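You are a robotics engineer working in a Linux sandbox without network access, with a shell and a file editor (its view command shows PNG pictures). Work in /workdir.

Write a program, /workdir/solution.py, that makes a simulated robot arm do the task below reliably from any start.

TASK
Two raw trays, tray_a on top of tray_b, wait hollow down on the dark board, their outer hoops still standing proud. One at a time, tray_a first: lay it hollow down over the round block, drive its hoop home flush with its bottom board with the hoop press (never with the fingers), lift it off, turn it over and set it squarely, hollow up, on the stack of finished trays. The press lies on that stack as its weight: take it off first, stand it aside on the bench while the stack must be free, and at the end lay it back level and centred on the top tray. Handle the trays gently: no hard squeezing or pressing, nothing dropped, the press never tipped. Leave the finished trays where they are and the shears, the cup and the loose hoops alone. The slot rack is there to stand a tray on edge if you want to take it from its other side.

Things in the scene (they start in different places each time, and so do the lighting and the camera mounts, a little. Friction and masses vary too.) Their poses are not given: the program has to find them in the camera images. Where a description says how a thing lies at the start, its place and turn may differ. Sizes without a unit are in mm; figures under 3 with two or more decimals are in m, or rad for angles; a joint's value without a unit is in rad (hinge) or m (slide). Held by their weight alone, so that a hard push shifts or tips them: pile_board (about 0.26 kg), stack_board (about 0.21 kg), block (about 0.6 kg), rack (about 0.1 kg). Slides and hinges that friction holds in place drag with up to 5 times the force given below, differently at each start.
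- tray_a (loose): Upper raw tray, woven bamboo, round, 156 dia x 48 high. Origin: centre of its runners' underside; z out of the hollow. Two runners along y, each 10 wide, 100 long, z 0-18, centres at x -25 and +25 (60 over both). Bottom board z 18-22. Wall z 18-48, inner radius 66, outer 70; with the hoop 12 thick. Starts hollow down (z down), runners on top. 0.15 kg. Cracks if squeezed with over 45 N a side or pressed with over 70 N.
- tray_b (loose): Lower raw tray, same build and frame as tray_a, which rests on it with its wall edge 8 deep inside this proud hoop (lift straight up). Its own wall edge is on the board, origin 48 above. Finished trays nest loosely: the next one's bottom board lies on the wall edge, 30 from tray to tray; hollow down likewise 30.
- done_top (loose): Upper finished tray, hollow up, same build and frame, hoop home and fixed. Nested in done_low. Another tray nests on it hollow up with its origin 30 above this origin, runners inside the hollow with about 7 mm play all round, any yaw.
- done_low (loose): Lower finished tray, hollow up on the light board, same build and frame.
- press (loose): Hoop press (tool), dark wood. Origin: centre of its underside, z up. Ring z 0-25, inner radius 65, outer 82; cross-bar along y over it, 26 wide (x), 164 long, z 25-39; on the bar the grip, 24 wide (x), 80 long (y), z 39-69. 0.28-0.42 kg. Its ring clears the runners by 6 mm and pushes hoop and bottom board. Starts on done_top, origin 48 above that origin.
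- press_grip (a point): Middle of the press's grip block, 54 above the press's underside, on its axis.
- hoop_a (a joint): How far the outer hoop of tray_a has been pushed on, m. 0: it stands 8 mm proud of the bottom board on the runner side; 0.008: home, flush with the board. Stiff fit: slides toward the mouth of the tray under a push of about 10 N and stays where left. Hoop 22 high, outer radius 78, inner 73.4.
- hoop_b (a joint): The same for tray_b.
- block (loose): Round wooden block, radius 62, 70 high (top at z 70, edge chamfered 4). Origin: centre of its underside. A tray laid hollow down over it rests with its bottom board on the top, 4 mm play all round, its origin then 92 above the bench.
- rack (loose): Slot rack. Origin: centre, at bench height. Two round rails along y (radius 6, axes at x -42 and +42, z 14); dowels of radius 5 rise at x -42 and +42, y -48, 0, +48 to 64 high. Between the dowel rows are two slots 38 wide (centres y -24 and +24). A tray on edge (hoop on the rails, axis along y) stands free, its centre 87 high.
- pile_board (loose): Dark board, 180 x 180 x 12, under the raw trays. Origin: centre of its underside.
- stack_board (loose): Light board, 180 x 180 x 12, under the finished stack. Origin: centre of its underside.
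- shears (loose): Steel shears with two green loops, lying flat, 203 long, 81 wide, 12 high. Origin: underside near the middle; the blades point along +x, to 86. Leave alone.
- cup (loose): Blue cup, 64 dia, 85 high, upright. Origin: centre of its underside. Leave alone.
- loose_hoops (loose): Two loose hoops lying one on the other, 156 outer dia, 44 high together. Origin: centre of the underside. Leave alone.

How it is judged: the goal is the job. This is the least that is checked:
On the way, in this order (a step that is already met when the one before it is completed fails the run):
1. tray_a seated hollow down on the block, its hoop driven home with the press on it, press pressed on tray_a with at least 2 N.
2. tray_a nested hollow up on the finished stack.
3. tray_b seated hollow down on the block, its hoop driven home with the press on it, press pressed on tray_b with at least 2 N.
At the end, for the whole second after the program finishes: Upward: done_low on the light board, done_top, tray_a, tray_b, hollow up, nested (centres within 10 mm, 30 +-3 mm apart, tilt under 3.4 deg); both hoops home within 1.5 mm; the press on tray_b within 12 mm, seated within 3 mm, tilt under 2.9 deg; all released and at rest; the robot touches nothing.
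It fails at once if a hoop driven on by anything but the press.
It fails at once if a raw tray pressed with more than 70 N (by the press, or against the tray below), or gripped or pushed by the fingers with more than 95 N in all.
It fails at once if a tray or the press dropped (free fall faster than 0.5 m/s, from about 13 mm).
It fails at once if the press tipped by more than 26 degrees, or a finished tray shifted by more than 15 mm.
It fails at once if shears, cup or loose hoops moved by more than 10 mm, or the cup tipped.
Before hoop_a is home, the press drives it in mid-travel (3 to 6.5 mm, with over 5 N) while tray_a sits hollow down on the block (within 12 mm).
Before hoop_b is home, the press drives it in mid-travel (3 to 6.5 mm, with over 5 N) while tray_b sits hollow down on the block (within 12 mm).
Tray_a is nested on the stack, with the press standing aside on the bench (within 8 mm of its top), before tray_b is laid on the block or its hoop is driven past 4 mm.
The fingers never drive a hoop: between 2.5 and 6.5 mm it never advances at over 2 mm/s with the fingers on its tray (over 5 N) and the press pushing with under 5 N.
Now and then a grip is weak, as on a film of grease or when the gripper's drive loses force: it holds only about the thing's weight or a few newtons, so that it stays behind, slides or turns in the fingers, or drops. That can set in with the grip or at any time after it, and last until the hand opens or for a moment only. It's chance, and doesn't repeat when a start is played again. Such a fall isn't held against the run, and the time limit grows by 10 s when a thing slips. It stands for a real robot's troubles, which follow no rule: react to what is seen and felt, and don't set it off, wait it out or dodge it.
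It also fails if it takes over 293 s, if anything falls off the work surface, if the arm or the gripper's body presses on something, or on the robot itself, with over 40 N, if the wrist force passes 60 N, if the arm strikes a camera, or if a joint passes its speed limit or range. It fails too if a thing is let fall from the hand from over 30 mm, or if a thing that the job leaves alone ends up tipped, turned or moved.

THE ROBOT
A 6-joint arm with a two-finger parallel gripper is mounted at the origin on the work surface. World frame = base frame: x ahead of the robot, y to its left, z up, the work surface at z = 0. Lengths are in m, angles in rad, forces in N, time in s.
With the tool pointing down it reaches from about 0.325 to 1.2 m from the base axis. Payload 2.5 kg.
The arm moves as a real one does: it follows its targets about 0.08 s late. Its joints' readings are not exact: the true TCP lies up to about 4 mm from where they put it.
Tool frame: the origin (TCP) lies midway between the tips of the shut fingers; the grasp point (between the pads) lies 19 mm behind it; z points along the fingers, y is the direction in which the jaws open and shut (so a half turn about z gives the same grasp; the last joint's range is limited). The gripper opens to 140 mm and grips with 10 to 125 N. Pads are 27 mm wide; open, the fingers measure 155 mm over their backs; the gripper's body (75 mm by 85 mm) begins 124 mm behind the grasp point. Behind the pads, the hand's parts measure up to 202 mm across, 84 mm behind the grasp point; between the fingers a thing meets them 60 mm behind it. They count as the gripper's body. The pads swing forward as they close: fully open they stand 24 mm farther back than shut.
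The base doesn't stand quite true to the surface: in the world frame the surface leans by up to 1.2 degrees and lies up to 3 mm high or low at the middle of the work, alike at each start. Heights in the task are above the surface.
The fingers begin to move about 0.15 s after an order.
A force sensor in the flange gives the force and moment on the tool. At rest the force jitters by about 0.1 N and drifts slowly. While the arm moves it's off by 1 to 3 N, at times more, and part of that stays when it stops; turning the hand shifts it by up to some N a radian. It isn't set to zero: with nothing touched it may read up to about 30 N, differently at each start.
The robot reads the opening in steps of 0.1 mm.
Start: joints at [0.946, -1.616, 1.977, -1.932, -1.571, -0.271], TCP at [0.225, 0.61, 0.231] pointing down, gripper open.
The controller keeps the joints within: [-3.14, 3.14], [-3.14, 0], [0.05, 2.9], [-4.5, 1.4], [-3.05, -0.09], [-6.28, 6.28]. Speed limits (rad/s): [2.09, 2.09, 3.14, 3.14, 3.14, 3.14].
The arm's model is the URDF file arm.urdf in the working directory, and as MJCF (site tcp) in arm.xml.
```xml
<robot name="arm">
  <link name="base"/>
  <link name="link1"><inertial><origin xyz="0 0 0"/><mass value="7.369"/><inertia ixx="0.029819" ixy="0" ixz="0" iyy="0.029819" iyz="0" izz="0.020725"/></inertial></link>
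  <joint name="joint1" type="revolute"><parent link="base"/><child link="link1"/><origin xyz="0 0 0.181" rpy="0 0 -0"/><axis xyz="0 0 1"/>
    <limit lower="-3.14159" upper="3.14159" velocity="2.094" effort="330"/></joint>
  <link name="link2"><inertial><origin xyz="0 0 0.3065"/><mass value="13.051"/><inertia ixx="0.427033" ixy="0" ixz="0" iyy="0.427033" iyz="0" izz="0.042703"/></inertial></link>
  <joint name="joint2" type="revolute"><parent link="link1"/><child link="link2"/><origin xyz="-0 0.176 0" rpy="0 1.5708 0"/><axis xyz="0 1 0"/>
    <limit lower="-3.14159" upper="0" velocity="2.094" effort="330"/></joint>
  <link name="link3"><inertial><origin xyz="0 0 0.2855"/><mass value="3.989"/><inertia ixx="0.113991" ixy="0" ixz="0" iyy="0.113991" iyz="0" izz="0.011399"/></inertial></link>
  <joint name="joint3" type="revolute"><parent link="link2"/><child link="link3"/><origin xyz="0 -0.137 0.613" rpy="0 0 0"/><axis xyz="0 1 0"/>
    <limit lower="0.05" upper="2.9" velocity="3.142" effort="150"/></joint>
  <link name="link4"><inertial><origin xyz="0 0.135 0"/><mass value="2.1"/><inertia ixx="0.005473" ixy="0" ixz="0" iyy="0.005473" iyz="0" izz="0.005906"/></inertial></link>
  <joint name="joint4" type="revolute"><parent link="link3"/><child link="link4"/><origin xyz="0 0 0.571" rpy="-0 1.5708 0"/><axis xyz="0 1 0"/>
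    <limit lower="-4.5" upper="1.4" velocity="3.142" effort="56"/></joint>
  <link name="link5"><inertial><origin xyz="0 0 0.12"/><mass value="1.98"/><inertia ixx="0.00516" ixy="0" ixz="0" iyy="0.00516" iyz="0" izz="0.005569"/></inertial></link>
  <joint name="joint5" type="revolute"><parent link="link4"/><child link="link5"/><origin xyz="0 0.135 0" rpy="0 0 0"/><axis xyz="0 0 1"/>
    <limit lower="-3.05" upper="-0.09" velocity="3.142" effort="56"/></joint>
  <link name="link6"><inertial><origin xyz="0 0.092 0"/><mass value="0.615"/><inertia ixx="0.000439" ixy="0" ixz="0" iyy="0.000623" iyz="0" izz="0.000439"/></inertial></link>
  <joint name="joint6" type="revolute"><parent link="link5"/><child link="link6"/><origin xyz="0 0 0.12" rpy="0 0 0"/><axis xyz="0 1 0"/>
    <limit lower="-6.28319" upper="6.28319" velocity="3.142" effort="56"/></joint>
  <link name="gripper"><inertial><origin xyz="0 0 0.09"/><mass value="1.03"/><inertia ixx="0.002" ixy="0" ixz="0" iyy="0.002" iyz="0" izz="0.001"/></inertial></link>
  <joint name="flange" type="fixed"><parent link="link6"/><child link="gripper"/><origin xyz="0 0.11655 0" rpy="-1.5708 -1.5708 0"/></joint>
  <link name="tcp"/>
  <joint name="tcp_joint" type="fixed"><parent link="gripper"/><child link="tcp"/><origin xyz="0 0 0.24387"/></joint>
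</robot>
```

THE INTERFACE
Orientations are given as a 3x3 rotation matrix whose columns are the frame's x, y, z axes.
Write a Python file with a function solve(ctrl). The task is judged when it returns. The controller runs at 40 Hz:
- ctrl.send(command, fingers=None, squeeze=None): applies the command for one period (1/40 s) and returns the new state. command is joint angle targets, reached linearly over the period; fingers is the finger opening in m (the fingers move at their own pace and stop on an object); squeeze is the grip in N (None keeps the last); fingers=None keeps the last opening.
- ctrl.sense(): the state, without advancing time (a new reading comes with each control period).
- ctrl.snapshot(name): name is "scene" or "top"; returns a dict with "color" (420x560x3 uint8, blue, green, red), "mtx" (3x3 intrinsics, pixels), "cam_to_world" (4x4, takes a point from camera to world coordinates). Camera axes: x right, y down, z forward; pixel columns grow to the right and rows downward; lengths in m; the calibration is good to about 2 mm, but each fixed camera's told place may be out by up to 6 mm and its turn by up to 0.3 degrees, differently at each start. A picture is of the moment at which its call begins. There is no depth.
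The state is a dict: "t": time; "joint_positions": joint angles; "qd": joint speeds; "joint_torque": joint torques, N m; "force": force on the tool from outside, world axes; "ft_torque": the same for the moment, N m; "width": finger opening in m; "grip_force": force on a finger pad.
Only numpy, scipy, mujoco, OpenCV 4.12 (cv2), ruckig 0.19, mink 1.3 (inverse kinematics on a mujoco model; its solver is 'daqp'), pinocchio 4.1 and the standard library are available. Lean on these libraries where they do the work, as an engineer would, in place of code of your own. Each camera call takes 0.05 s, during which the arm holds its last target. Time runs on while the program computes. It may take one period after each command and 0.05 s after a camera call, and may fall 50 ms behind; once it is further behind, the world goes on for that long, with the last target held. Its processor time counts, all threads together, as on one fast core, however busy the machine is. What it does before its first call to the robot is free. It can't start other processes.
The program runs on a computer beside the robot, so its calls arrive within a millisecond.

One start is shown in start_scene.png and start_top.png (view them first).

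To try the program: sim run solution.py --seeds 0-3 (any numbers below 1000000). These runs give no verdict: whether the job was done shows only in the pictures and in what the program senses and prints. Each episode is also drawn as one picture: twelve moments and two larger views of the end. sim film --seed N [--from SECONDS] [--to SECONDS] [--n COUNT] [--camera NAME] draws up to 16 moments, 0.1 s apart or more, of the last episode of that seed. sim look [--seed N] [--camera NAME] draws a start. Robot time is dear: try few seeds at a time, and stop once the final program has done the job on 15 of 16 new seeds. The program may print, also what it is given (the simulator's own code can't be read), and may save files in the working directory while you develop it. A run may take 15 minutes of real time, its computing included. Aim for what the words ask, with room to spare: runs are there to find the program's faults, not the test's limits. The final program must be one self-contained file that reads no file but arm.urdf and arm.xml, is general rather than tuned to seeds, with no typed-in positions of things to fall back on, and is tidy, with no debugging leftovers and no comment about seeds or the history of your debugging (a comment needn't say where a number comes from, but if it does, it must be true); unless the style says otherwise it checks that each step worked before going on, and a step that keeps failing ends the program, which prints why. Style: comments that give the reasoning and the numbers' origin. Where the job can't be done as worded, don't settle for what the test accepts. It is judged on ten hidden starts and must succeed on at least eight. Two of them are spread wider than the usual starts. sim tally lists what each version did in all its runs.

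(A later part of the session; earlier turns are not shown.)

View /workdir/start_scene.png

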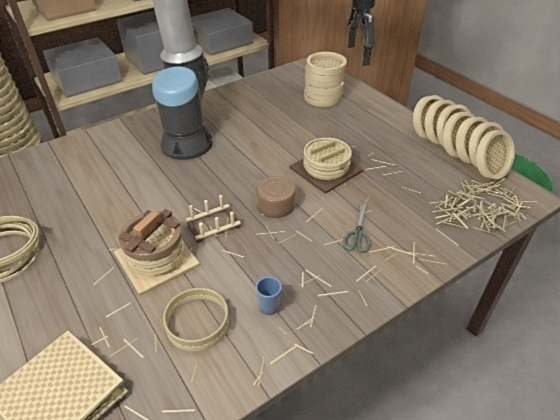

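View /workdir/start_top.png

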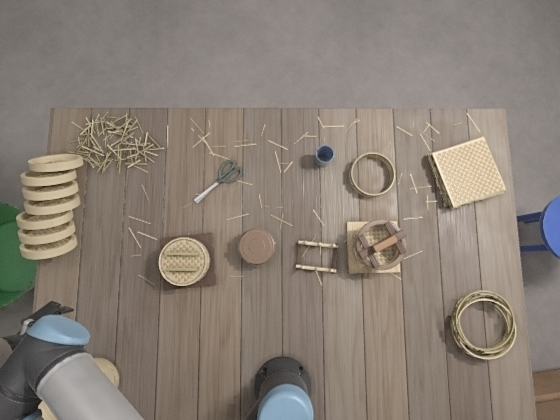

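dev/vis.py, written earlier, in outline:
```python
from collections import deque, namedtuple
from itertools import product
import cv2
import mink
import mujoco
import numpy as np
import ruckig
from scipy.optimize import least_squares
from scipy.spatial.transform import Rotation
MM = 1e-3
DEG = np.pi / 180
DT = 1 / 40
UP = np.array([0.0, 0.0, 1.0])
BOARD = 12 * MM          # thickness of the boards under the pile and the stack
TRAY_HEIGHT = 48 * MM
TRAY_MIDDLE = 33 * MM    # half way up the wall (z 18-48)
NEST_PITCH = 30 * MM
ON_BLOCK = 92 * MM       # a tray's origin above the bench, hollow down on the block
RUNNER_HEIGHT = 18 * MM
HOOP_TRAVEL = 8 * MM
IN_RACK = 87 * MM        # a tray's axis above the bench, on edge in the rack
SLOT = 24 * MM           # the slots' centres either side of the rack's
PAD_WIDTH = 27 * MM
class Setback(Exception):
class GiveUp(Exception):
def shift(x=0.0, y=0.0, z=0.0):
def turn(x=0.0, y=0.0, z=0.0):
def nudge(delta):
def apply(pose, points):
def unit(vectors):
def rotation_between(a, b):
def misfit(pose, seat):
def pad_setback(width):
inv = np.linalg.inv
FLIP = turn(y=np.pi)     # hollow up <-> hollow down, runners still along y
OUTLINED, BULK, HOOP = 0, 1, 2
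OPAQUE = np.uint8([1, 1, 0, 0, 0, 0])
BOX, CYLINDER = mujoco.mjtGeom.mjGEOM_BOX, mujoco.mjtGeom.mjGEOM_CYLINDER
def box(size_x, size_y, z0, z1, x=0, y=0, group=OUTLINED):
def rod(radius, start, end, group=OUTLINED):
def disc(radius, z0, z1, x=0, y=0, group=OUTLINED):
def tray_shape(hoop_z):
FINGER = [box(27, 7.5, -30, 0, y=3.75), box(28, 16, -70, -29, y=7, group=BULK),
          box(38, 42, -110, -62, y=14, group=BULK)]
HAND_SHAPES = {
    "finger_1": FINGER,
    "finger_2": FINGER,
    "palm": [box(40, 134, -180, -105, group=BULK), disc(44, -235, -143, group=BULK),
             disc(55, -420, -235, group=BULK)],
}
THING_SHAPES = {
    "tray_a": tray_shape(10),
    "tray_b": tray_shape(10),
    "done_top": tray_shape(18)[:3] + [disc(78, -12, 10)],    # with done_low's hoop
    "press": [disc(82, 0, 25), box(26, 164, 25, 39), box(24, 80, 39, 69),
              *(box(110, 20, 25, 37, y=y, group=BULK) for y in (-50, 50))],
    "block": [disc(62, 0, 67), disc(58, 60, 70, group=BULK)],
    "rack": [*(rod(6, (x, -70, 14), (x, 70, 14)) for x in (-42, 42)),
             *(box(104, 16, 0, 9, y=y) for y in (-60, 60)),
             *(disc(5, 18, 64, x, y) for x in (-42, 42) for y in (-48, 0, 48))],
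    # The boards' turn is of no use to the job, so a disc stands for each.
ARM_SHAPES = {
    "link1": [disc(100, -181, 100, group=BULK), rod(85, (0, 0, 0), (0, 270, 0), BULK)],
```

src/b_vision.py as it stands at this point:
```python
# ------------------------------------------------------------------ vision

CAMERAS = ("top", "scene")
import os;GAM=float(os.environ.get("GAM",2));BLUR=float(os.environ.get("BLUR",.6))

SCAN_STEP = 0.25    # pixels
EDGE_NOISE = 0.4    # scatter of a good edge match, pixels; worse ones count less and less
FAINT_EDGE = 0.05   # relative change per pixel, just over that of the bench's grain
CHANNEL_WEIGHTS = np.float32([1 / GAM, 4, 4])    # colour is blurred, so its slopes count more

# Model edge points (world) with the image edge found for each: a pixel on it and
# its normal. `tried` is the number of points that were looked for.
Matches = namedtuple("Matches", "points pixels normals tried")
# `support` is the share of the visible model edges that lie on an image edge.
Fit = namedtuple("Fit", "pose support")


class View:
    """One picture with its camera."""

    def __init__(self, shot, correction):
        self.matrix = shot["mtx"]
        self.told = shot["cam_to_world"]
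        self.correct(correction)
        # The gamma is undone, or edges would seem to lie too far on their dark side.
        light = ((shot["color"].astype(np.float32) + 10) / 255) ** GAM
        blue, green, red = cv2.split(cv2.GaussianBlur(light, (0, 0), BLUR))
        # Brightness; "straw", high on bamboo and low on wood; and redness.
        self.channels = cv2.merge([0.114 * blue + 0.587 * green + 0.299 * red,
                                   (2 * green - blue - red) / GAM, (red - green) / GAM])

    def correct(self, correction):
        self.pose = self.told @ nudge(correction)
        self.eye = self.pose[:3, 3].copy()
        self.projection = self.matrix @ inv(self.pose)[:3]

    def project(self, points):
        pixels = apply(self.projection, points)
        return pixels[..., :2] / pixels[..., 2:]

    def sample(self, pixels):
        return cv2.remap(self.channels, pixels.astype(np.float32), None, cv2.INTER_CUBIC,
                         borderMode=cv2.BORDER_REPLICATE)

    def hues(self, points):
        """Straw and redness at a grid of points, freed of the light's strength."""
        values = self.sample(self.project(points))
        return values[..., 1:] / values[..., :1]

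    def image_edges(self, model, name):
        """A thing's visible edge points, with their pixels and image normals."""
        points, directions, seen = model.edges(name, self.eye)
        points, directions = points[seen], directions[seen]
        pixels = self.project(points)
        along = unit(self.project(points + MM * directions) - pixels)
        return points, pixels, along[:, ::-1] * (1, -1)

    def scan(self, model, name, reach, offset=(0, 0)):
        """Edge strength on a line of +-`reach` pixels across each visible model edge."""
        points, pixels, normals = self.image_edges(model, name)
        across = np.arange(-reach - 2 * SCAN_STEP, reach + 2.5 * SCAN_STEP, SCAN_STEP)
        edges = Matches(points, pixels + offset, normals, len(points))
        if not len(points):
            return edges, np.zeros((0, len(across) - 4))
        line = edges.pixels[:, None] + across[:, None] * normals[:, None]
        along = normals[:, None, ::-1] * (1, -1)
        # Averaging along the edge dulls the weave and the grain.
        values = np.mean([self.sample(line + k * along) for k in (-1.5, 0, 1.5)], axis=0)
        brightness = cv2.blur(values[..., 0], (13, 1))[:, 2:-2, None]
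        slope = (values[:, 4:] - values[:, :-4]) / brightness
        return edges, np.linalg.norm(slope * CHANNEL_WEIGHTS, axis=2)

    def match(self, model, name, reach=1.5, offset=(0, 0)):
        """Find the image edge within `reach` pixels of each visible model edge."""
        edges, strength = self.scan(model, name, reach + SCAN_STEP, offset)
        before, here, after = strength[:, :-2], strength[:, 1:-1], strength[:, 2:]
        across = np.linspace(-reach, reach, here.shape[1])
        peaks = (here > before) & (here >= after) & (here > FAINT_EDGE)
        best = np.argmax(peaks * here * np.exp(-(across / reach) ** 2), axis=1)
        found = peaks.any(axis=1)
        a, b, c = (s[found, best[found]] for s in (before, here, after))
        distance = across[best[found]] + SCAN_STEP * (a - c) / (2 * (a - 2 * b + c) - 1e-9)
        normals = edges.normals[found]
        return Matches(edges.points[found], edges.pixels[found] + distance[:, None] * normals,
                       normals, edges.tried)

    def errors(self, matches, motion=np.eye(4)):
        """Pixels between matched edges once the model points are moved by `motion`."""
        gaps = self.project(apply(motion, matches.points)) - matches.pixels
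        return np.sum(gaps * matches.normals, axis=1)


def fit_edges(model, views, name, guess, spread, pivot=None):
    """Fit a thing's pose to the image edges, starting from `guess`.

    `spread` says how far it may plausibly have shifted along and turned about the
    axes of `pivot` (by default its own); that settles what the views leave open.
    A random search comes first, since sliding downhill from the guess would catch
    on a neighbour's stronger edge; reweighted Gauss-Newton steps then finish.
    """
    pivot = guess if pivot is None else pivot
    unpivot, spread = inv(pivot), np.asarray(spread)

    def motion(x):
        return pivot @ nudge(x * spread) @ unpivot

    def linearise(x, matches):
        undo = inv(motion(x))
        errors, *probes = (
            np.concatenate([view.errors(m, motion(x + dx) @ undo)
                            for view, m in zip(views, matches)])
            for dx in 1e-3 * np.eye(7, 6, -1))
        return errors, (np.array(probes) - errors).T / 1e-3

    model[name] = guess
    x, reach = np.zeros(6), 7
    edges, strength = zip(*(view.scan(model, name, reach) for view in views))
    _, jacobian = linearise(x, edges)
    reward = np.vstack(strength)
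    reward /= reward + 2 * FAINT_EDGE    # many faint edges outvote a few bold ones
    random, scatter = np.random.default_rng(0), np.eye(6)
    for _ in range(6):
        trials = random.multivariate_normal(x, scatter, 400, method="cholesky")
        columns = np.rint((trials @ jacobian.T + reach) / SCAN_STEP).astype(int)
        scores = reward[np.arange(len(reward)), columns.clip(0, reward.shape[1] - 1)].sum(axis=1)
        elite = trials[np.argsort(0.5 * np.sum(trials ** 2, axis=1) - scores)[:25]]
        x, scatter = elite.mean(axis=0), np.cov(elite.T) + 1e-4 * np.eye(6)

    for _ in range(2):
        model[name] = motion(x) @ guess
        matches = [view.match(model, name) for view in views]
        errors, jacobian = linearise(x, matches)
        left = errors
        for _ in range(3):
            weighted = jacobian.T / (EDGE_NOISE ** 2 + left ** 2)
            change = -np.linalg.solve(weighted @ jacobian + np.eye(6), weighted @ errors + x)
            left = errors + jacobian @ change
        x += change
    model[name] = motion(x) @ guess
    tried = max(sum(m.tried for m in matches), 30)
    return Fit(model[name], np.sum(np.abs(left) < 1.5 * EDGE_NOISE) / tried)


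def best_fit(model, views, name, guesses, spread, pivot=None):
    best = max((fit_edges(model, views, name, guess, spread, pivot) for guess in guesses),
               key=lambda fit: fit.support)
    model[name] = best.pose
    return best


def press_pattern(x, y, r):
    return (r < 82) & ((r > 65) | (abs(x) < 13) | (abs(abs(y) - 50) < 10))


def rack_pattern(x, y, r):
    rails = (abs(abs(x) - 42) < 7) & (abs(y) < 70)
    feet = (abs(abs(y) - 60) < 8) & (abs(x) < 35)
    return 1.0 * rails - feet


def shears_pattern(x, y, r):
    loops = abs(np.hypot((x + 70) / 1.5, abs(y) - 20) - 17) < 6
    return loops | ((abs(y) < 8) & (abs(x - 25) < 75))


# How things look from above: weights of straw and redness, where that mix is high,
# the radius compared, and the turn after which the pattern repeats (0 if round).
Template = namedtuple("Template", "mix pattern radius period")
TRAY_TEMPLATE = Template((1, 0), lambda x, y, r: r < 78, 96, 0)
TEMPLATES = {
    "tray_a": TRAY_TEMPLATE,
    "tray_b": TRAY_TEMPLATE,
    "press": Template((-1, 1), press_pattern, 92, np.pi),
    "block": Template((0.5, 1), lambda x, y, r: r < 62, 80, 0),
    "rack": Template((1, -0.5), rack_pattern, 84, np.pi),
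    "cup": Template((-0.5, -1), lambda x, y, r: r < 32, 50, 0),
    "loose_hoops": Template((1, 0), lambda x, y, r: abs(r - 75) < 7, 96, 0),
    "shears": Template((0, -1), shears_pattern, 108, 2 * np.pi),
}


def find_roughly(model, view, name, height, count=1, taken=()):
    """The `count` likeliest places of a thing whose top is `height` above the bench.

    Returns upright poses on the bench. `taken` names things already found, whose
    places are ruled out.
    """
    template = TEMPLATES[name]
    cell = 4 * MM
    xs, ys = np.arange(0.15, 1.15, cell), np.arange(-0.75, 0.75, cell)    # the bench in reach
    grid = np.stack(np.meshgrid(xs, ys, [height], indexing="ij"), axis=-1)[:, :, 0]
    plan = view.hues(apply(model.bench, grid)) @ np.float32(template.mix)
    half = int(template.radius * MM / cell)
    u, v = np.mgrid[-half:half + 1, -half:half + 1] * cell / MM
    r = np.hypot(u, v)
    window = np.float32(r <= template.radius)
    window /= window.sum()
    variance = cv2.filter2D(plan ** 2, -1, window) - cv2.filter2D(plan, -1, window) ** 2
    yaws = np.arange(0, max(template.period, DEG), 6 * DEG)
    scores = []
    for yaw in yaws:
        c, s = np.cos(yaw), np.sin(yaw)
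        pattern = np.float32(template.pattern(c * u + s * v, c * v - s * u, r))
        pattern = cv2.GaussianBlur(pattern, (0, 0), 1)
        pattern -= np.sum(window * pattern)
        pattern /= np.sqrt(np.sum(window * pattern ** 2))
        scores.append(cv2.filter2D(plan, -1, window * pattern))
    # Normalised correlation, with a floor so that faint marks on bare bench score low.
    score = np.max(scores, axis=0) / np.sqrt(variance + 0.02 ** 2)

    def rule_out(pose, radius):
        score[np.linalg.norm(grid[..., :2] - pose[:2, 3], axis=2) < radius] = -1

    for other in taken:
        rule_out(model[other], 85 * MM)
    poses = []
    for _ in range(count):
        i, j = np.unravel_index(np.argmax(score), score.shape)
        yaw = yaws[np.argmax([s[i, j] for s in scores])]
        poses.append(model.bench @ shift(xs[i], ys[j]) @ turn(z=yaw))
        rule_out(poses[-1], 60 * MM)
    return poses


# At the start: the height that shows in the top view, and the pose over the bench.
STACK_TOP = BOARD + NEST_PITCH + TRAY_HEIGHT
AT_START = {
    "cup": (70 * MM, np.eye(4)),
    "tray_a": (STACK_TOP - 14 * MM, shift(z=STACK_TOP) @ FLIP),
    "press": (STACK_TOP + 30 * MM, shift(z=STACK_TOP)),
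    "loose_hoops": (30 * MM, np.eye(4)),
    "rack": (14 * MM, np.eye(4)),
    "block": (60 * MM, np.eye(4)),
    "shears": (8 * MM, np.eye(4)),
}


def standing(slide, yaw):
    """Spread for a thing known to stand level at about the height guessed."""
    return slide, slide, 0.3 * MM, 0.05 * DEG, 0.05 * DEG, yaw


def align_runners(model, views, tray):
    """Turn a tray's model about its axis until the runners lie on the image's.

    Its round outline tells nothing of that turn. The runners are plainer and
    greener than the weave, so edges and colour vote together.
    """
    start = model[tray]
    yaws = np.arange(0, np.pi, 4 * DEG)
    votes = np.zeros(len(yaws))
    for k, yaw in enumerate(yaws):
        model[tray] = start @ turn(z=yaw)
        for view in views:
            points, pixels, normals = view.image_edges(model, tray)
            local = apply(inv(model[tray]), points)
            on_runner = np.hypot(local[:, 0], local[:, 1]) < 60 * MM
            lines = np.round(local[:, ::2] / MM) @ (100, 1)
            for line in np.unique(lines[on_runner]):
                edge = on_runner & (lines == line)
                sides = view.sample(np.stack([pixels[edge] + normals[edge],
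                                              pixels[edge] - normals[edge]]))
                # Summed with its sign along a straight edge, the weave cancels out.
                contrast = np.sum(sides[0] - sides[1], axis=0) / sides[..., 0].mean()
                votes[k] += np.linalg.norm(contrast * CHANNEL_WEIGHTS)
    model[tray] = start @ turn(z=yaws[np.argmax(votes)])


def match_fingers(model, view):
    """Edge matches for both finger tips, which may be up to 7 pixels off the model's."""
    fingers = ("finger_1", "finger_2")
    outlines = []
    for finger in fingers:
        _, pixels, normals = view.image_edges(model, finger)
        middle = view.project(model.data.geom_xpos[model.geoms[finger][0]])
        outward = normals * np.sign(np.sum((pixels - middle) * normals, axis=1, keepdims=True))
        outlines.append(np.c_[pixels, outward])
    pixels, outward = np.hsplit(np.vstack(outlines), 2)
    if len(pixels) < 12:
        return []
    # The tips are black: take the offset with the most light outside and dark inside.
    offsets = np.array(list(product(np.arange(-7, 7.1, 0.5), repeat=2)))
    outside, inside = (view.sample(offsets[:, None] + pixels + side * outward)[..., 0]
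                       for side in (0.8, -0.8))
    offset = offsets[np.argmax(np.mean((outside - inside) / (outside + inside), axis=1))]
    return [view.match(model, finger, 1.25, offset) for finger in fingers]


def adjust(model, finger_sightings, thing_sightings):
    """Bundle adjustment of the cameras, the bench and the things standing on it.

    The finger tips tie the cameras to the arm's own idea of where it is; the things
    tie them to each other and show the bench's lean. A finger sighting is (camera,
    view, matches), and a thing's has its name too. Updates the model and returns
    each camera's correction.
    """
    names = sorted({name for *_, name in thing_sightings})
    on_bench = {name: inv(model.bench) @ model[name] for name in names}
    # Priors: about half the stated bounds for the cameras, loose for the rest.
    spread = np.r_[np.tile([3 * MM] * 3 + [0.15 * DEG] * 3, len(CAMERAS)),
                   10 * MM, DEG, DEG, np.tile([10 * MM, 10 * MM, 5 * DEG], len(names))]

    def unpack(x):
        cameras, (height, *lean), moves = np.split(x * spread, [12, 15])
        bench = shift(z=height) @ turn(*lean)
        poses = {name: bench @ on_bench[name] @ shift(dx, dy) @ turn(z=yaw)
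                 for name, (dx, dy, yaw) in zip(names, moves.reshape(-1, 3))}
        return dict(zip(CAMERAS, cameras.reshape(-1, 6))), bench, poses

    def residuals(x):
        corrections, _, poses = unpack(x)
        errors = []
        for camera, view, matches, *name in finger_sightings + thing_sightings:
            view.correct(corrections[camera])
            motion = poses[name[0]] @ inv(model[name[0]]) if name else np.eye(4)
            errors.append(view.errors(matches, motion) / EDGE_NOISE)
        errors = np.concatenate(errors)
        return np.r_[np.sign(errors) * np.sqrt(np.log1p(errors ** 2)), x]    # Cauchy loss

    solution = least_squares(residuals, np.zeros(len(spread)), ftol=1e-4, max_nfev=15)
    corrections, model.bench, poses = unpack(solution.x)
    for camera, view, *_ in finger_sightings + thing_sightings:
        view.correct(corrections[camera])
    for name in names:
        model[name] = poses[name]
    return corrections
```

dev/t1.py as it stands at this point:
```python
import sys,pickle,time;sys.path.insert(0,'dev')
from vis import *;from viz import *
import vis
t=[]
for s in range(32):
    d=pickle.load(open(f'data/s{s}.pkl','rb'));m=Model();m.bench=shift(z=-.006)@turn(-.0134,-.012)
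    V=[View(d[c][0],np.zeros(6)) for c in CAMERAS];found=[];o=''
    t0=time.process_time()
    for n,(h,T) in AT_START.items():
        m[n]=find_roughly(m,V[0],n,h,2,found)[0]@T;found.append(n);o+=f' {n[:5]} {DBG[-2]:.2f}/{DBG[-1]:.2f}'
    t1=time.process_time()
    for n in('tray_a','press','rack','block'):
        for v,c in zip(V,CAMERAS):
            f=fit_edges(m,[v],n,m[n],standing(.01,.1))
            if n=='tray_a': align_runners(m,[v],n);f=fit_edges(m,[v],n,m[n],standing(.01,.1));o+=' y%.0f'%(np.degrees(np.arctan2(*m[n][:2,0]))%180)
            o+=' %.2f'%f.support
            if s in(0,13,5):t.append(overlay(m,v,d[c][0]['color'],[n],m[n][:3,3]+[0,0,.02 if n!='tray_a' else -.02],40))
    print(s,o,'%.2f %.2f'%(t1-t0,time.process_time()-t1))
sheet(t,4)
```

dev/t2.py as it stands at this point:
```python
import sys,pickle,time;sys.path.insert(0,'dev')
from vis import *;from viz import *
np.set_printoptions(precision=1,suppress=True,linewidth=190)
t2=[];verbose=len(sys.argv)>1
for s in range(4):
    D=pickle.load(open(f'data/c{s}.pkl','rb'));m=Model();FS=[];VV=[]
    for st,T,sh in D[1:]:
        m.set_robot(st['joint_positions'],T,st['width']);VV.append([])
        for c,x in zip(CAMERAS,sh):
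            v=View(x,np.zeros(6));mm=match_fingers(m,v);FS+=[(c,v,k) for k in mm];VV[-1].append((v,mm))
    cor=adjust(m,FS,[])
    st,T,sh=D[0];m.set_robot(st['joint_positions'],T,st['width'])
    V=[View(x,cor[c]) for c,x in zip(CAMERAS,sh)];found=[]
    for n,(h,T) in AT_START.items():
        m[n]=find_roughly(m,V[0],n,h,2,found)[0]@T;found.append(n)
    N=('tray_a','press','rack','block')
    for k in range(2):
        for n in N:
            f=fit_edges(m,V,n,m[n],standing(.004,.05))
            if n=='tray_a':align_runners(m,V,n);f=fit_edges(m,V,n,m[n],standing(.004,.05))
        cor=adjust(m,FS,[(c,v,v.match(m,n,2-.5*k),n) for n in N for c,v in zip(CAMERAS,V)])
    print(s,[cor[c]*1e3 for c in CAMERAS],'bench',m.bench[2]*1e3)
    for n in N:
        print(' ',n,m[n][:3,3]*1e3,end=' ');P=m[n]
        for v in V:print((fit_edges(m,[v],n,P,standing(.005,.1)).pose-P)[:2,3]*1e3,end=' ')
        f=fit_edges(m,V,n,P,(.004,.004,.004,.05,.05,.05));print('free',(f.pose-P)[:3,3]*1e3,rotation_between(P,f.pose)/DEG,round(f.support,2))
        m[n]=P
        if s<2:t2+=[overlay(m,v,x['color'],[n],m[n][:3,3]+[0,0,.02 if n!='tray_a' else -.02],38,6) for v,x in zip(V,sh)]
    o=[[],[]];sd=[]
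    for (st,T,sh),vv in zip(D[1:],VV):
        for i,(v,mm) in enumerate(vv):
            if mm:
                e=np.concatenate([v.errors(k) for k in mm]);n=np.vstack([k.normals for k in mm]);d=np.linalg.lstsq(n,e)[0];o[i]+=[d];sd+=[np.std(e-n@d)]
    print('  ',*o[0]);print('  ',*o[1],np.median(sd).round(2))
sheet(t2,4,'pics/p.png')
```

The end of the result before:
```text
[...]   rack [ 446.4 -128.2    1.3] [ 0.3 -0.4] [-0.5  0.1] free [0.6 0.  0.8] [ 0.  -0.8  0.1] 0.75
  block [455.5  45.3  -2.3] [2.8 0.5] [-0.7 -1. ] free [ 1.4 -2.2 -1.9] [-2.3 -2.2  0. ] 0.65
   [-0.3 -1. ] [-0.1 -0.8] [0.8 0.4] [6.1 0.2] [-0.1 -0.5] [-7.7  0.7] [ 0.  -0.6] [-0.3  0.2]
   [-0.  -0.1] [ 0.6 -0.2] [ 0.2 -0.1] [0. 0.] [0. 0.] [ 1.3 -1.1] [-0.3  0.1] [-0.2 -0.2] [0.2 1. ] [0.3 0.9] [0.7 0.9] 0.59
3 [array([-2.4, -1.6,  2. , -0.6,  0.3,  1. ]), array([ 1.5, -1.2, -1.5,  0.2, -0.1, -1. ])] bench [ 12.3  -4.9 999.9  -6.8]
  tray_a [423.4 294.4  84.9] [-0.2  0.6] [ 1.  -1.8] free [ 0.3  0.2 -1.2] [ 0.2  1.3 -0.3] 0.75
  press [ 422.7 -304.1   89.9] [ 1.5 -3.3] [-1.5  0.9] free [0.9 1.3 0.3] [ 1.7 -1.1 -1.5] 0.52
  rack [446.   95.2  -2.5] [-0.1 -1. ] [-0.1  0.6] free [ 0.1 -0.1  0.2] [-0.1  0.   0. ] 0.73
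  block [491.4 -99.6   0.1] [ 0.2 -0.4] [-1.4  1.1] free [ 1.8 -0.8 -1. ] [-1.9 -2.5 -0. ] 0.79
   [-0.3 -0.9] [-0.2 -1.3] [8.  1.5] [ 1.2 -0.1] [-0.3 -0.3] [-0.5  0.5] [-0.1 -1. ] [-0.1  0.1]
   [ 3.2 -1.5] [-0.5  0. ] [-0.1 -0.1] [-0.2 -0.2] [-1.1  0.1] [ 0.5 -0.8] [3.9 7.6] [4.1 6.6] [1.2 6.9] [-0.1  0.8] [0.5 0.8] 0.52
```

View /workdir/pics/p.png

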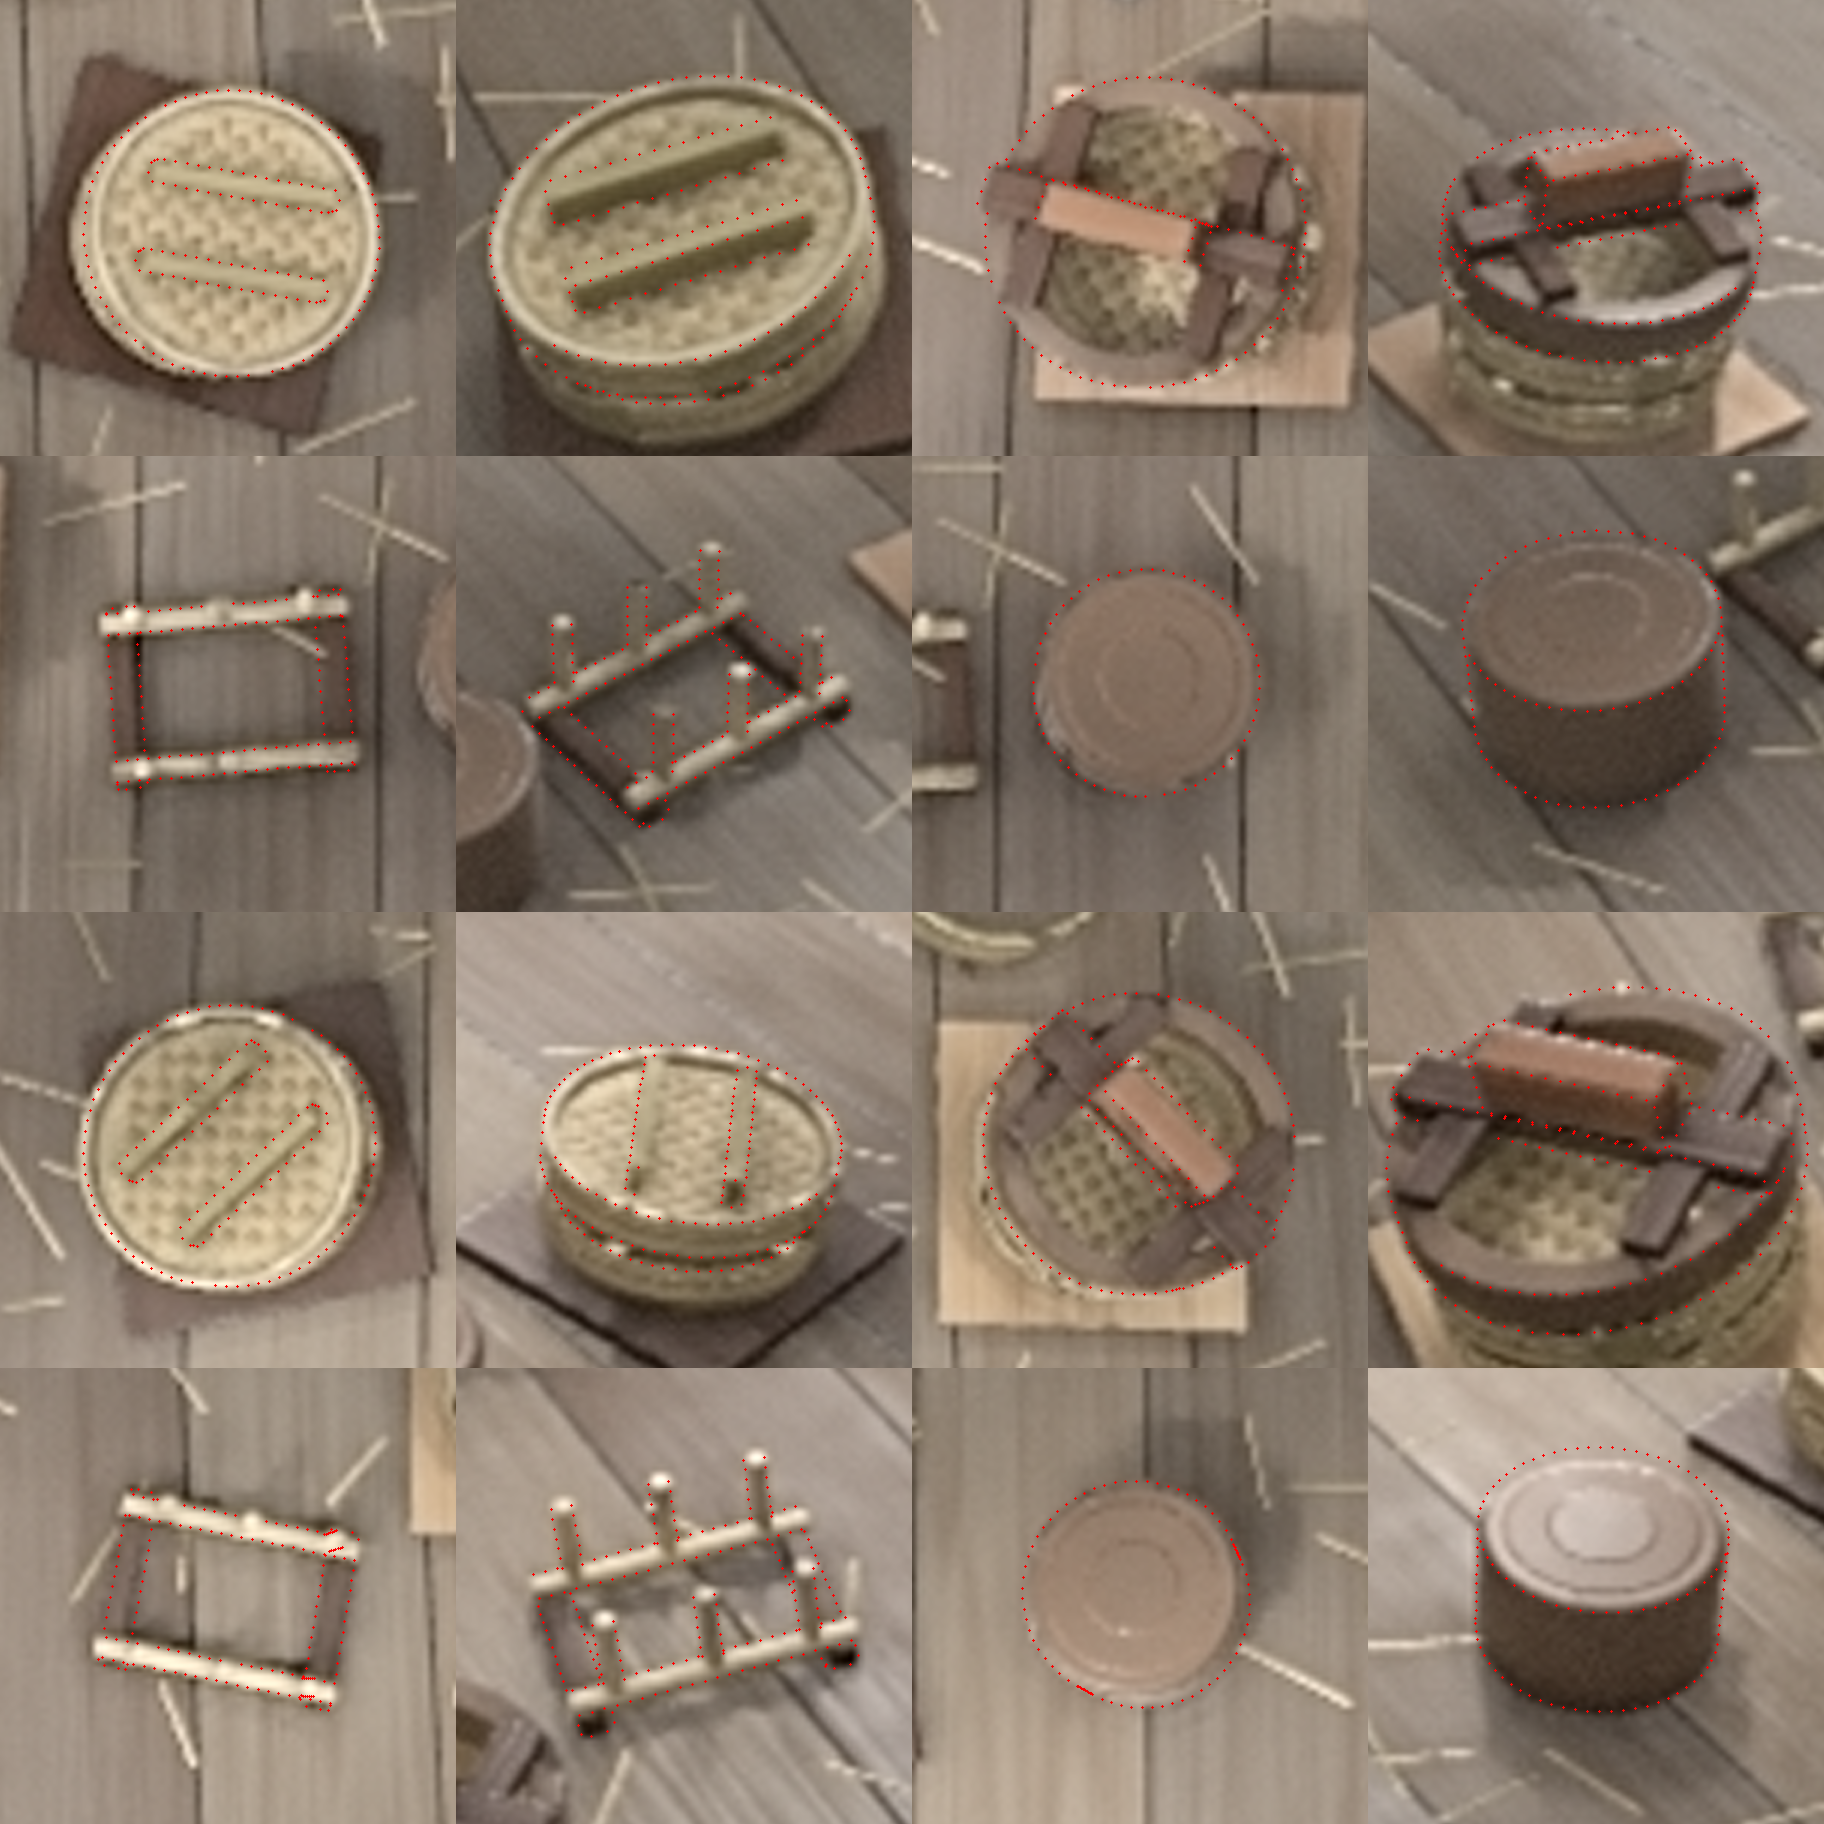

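```bash
cd /workdir; python3 - <<'E'
p='src/b_vision.py';s=open(p).read()
a=s.index("        # The gamma is undone");b=s.index("    def correct(")
s=s[:a]+'''        # The slight blur takes the steps out of slanting edges.
        blue, green, red = cv2.split(cv2.GaussianBlur(np.float32(shot["color"]), (0, 0), 0.6))
        # Brightness (kept off zero); "straw", high on bamboo and low on wood; and redness.
        self.channels = cv2.merge([0.114 * blue + 0.587 * green + 0.299 * red + 10,
                                   2 * green - blue - red, red - green])

'''+s[b:]
import re
s=re.sub(r'import os;GAM.*\n','',s).replace("1 / GAM","1")
s=s.replace("cv2.blur(values[..., 0], (13, 1))[:, 2:-2, None]","values[..., :1].mean(axis=1, keepdims=True)")
open(p,'w').write(s)
E
cat src/a_model.py src/b_vision.py > dev/vis.py; cat > dev/t3.py <<'E'
import sys,pickle,time;sys.path.insert(0,'dev')
from vis import *;import vis
from multiprocessing import Pool
cv2.setNumThreads(1)
Q=[0.946, -1.616, 1.977, -1.932, -1.571, -0.271];B=shift(z=-.006)@turn(-.010,-.010)
def load(s):
    d=pickle.load(open(f'data/s{s}.pkl','rb'));m=Model();m.bench=B;m.data.qpos[:]=Q
    V=[View(d[c][0],np.zeros(6)) for c in CAMERAS];found=[];P={}
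    for n,(h,T) in list(AT_START.items())[:-1]:
        m[n]=find_roughly(m,V[0],n,h,1,found)[0]@T;found.append(n)
    for n in('tray_a','press','block'):
        for i,v in enumerate(V):
            f=fit_edges(m,[v],n,m[n],standing(.007,.05))
            if n=='tray_a' and i==0: align_runners(m,[v],n)
            P[n,i]=fit_edges(m,[v],n,m[n],standing(.004,.05)).pose
    return V,P
with Pool(4) as p:D=p.map(load,range(20))
def ev(a):
    n,lab,shape=a;THING_SHAPES[n]=shape;m=Model();m.data.qpos[:]=Q;o=[]
    for i in(0,1):
        r=[]
        for V,P in D:
            fit_edges(m,[V[i]],n,P[n,i],standing(.002,.03));k=V[i].match(m,n);r.append(np.exp(-(V[i].errors(k)/.5)**2).sum()/k.tried)
        o.append(np.mean(r).round(3))
    return n,lab,*map(float,o)
J=[('block',(r,z0,z),[disc(r,z0,z)]) for r in(61,62) for z0 in (0,1.5) for z in(64,65.5,67)]
J+=[('tray_a',(r,a,b),[disc(r,a,b,group=HOOP),disc(r-1,18,b,group=BULK)]+tray_shape(10)[2:]) for r in(77,78) for a in(10,11,12) for b in (30.5,32)]
J+=[('press',(r,a,b),[disc(r,a,b)]+THING_SHAPES['press'][1:]) for r in(80,81,82) for a,b in((0,25),(1,24))]
J+=[('press',('in',e),[disc(81,0,25),box(26-2*e,164-2*e,25,39-e),box(24-2*e,80-2*e,39,69-e)]+THING_SHAPES['press'][3:]) for e in(.5,1,1.5)]
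with Pool(4) as p:
    for r in p.map(ev,J):print(r)
C=[pickle.load(open(f'data/c{s}.pkl','rb')) for s in range(4)]
def ef(a):
    w,t,y,tip=a;F=[box(w,t,-26,tip,y=y),box(28,16,-70,-22,y=7,group=BULK)]+FINGER[2:];HAND_SHAPES['finger_1']=HAND_SHAPES['finger_2']=F;m=Model();r=[]
    for D in C:
        for st,T,sh in D[1:]:
            m.set_robot(st['joint_positions'],T,st['width'])
            for x in sh:
                v=View(x,np.zeros(6));mm=match_fingers(m,v)
                if mm:
                    e=np.concatenate([v.errors(k) for k in mm]);n=np.vstack([k.normals for k in mm]);r+=[np.std(e-n@np.linalg.lstsq(n,e)[0])]
    return a,np.median(r).round(3)
with Pool(4) as p:
    for r in p.map(ef,[(w,t,y,0) for w in(21,22.5,24,27) for t in(5,6,7.5) for y in(3.25,3.75,4.25)]):print(r)
E
OMP_NUM_THREADS=1 python3 dev/t3.py
```

```text
('block', (61, 0, 64), 0.509, 0.479)
('block', (61, 0, 65.5), 0.492, 0.485)
('block', (61, 0, 67), 0.491, 0.506)
('block', (61, 1.5, 64), 0.512, 0.469)
('block', (61, 1.5, 65.5), 0.498, 0.482)
('block', (61, 1.5, 67), 0.494, 0.481)
('block', (62, 0, 64), 0.465, 0.46)
('block', (62, 0, 65.5), 0.463, 0.435)
('block', (62, 0, 67), 0.463, 0.43)
('block', (62, 1.5, 64), 0.473, 0.462)
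('block', (62, 1.5, 65.5), 0.472, 0.442)
('block', (62, 1.5, 67), 0.463, 0.431)
('tray_a', (77, 10, 30.5), 0.546, 0.509)
('tray_a', (77, 10, 32), 0.543, 0.521)
('tray_a', (77, 11, 30.5), 0.542, 0.501)
('tray_a', (77, 11, 32), 0.542, 0.506)
('tray_a', (77, 12, 30.5), 0.539, 0.496)
('tray_a', (77, 12, 32), 0.54, 0.506)
('tray_a', (78, 10, 30.5), 0.572, 0.602)
('tray_a', (78, 10, 32), 0.569, 0.589)
('tray_a', (78, 11, 30.5), 0.571, 0.596)
('tray_a', (78, 11, 32), 0.568, 0.595)
('tray_a', (78, 12, 30.5), 0.571, 0.571)
('tray_a', (78, 12, 32), 0.566, 0.577)
('press', (80, 0, 25), 0.545, 0.487)
('press', (80, 1, 24), 0.534, 0.499)
('press', (81, 0, 25), 0.546, 0.488)
('press', (81, 1, 24), 0.549, 0.496)
('press', (82, 0, 25), 0.479, 0.468)
('press', (82, 1, 24), 0.49, 0.464)
('press', ('in', 0.5), 0.572, 0.506)
('press', ('in', 1), 0.586, 0.52)
('press', ('in', 1.5), 0.594, 0.521)
((21, 5, 3.25, 0), np.float64(0.334))
((21, 5, 3.75, 0), np.float64(0.331))
((21, 5, 4.25, 0), np.float64(0.357))
((21, 6, 3.25, 0), np.float64(0.254))
((21, 6, 3.75, 0), np.float64(0.285))
((21, 6, 4.25, 0), np.float64(0.325))
((21, 7.5, 3.25, 0), np.float64(0.24))
((21, 7.5, 3.75, 0), np.float64(0.245))
((21, 7.5, 4.25, 0), np.float64(0.302))
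((22.5, 5, 3.25, 0), np.float64(0.248))
((22.5, 5, 3.75, 0), np.float64(0.256))
((22.5, 5, 4.25, 0), np.float64(0.303))
((22.5, 6, 3.25, 0), np.float64(0.192))
((22.5, 6, 3.75, 0), np.float64(0.167))
((22.5, 6, 4.25, 0), np.float64(0.265))
((22.5, 7.5, 3.25, 0), np.float64(0.246))
((22.5, 7.5, 3.75, 0), np.float64(0.233))
((22.5, 7.5, 4.25, 0), np.float64(0.281))
((24, 5, 3.25, 0), np.float64(0.19))
((24, 5, 3.75, 0), np.float64(0.178))
((24, 5, 4.25, 0), np.float64(0.237))
((24, 6, 3.25, 0), np.float64(0.176))
((24, 6, 3.75, 0), np.float64(0.148))
((24, 6, 4.25, 0), np.float64(0.224))
((24, 7.5, 3.25, 0), np.float64(0.285))
((24, 7.5, 3.75, 0), np.float64(0.271))
((24, 7.5, 4.25, 0), np.float64(0.28))
((27, 5, 3.25, 0), np.float64(0.284))
((27, 5, 3.75, 0), np.float64(0.265))
((27, 5, 4.25, 0), np.float64(0.281))
((27, 6, 3.25, 0), np.float64(0.322))
((27, 6, 3.75, 0), np.float64(0.295))
((27, 6, 4.25, 0), np.float64(0.325))
((27, 7.5, 3.25, 0), np.float64(0.439))
((27, 7.5, 3.75, 0), np.float64(0.425))
((27, 7.5, 4.25, 0), np.float64(0.42))
```

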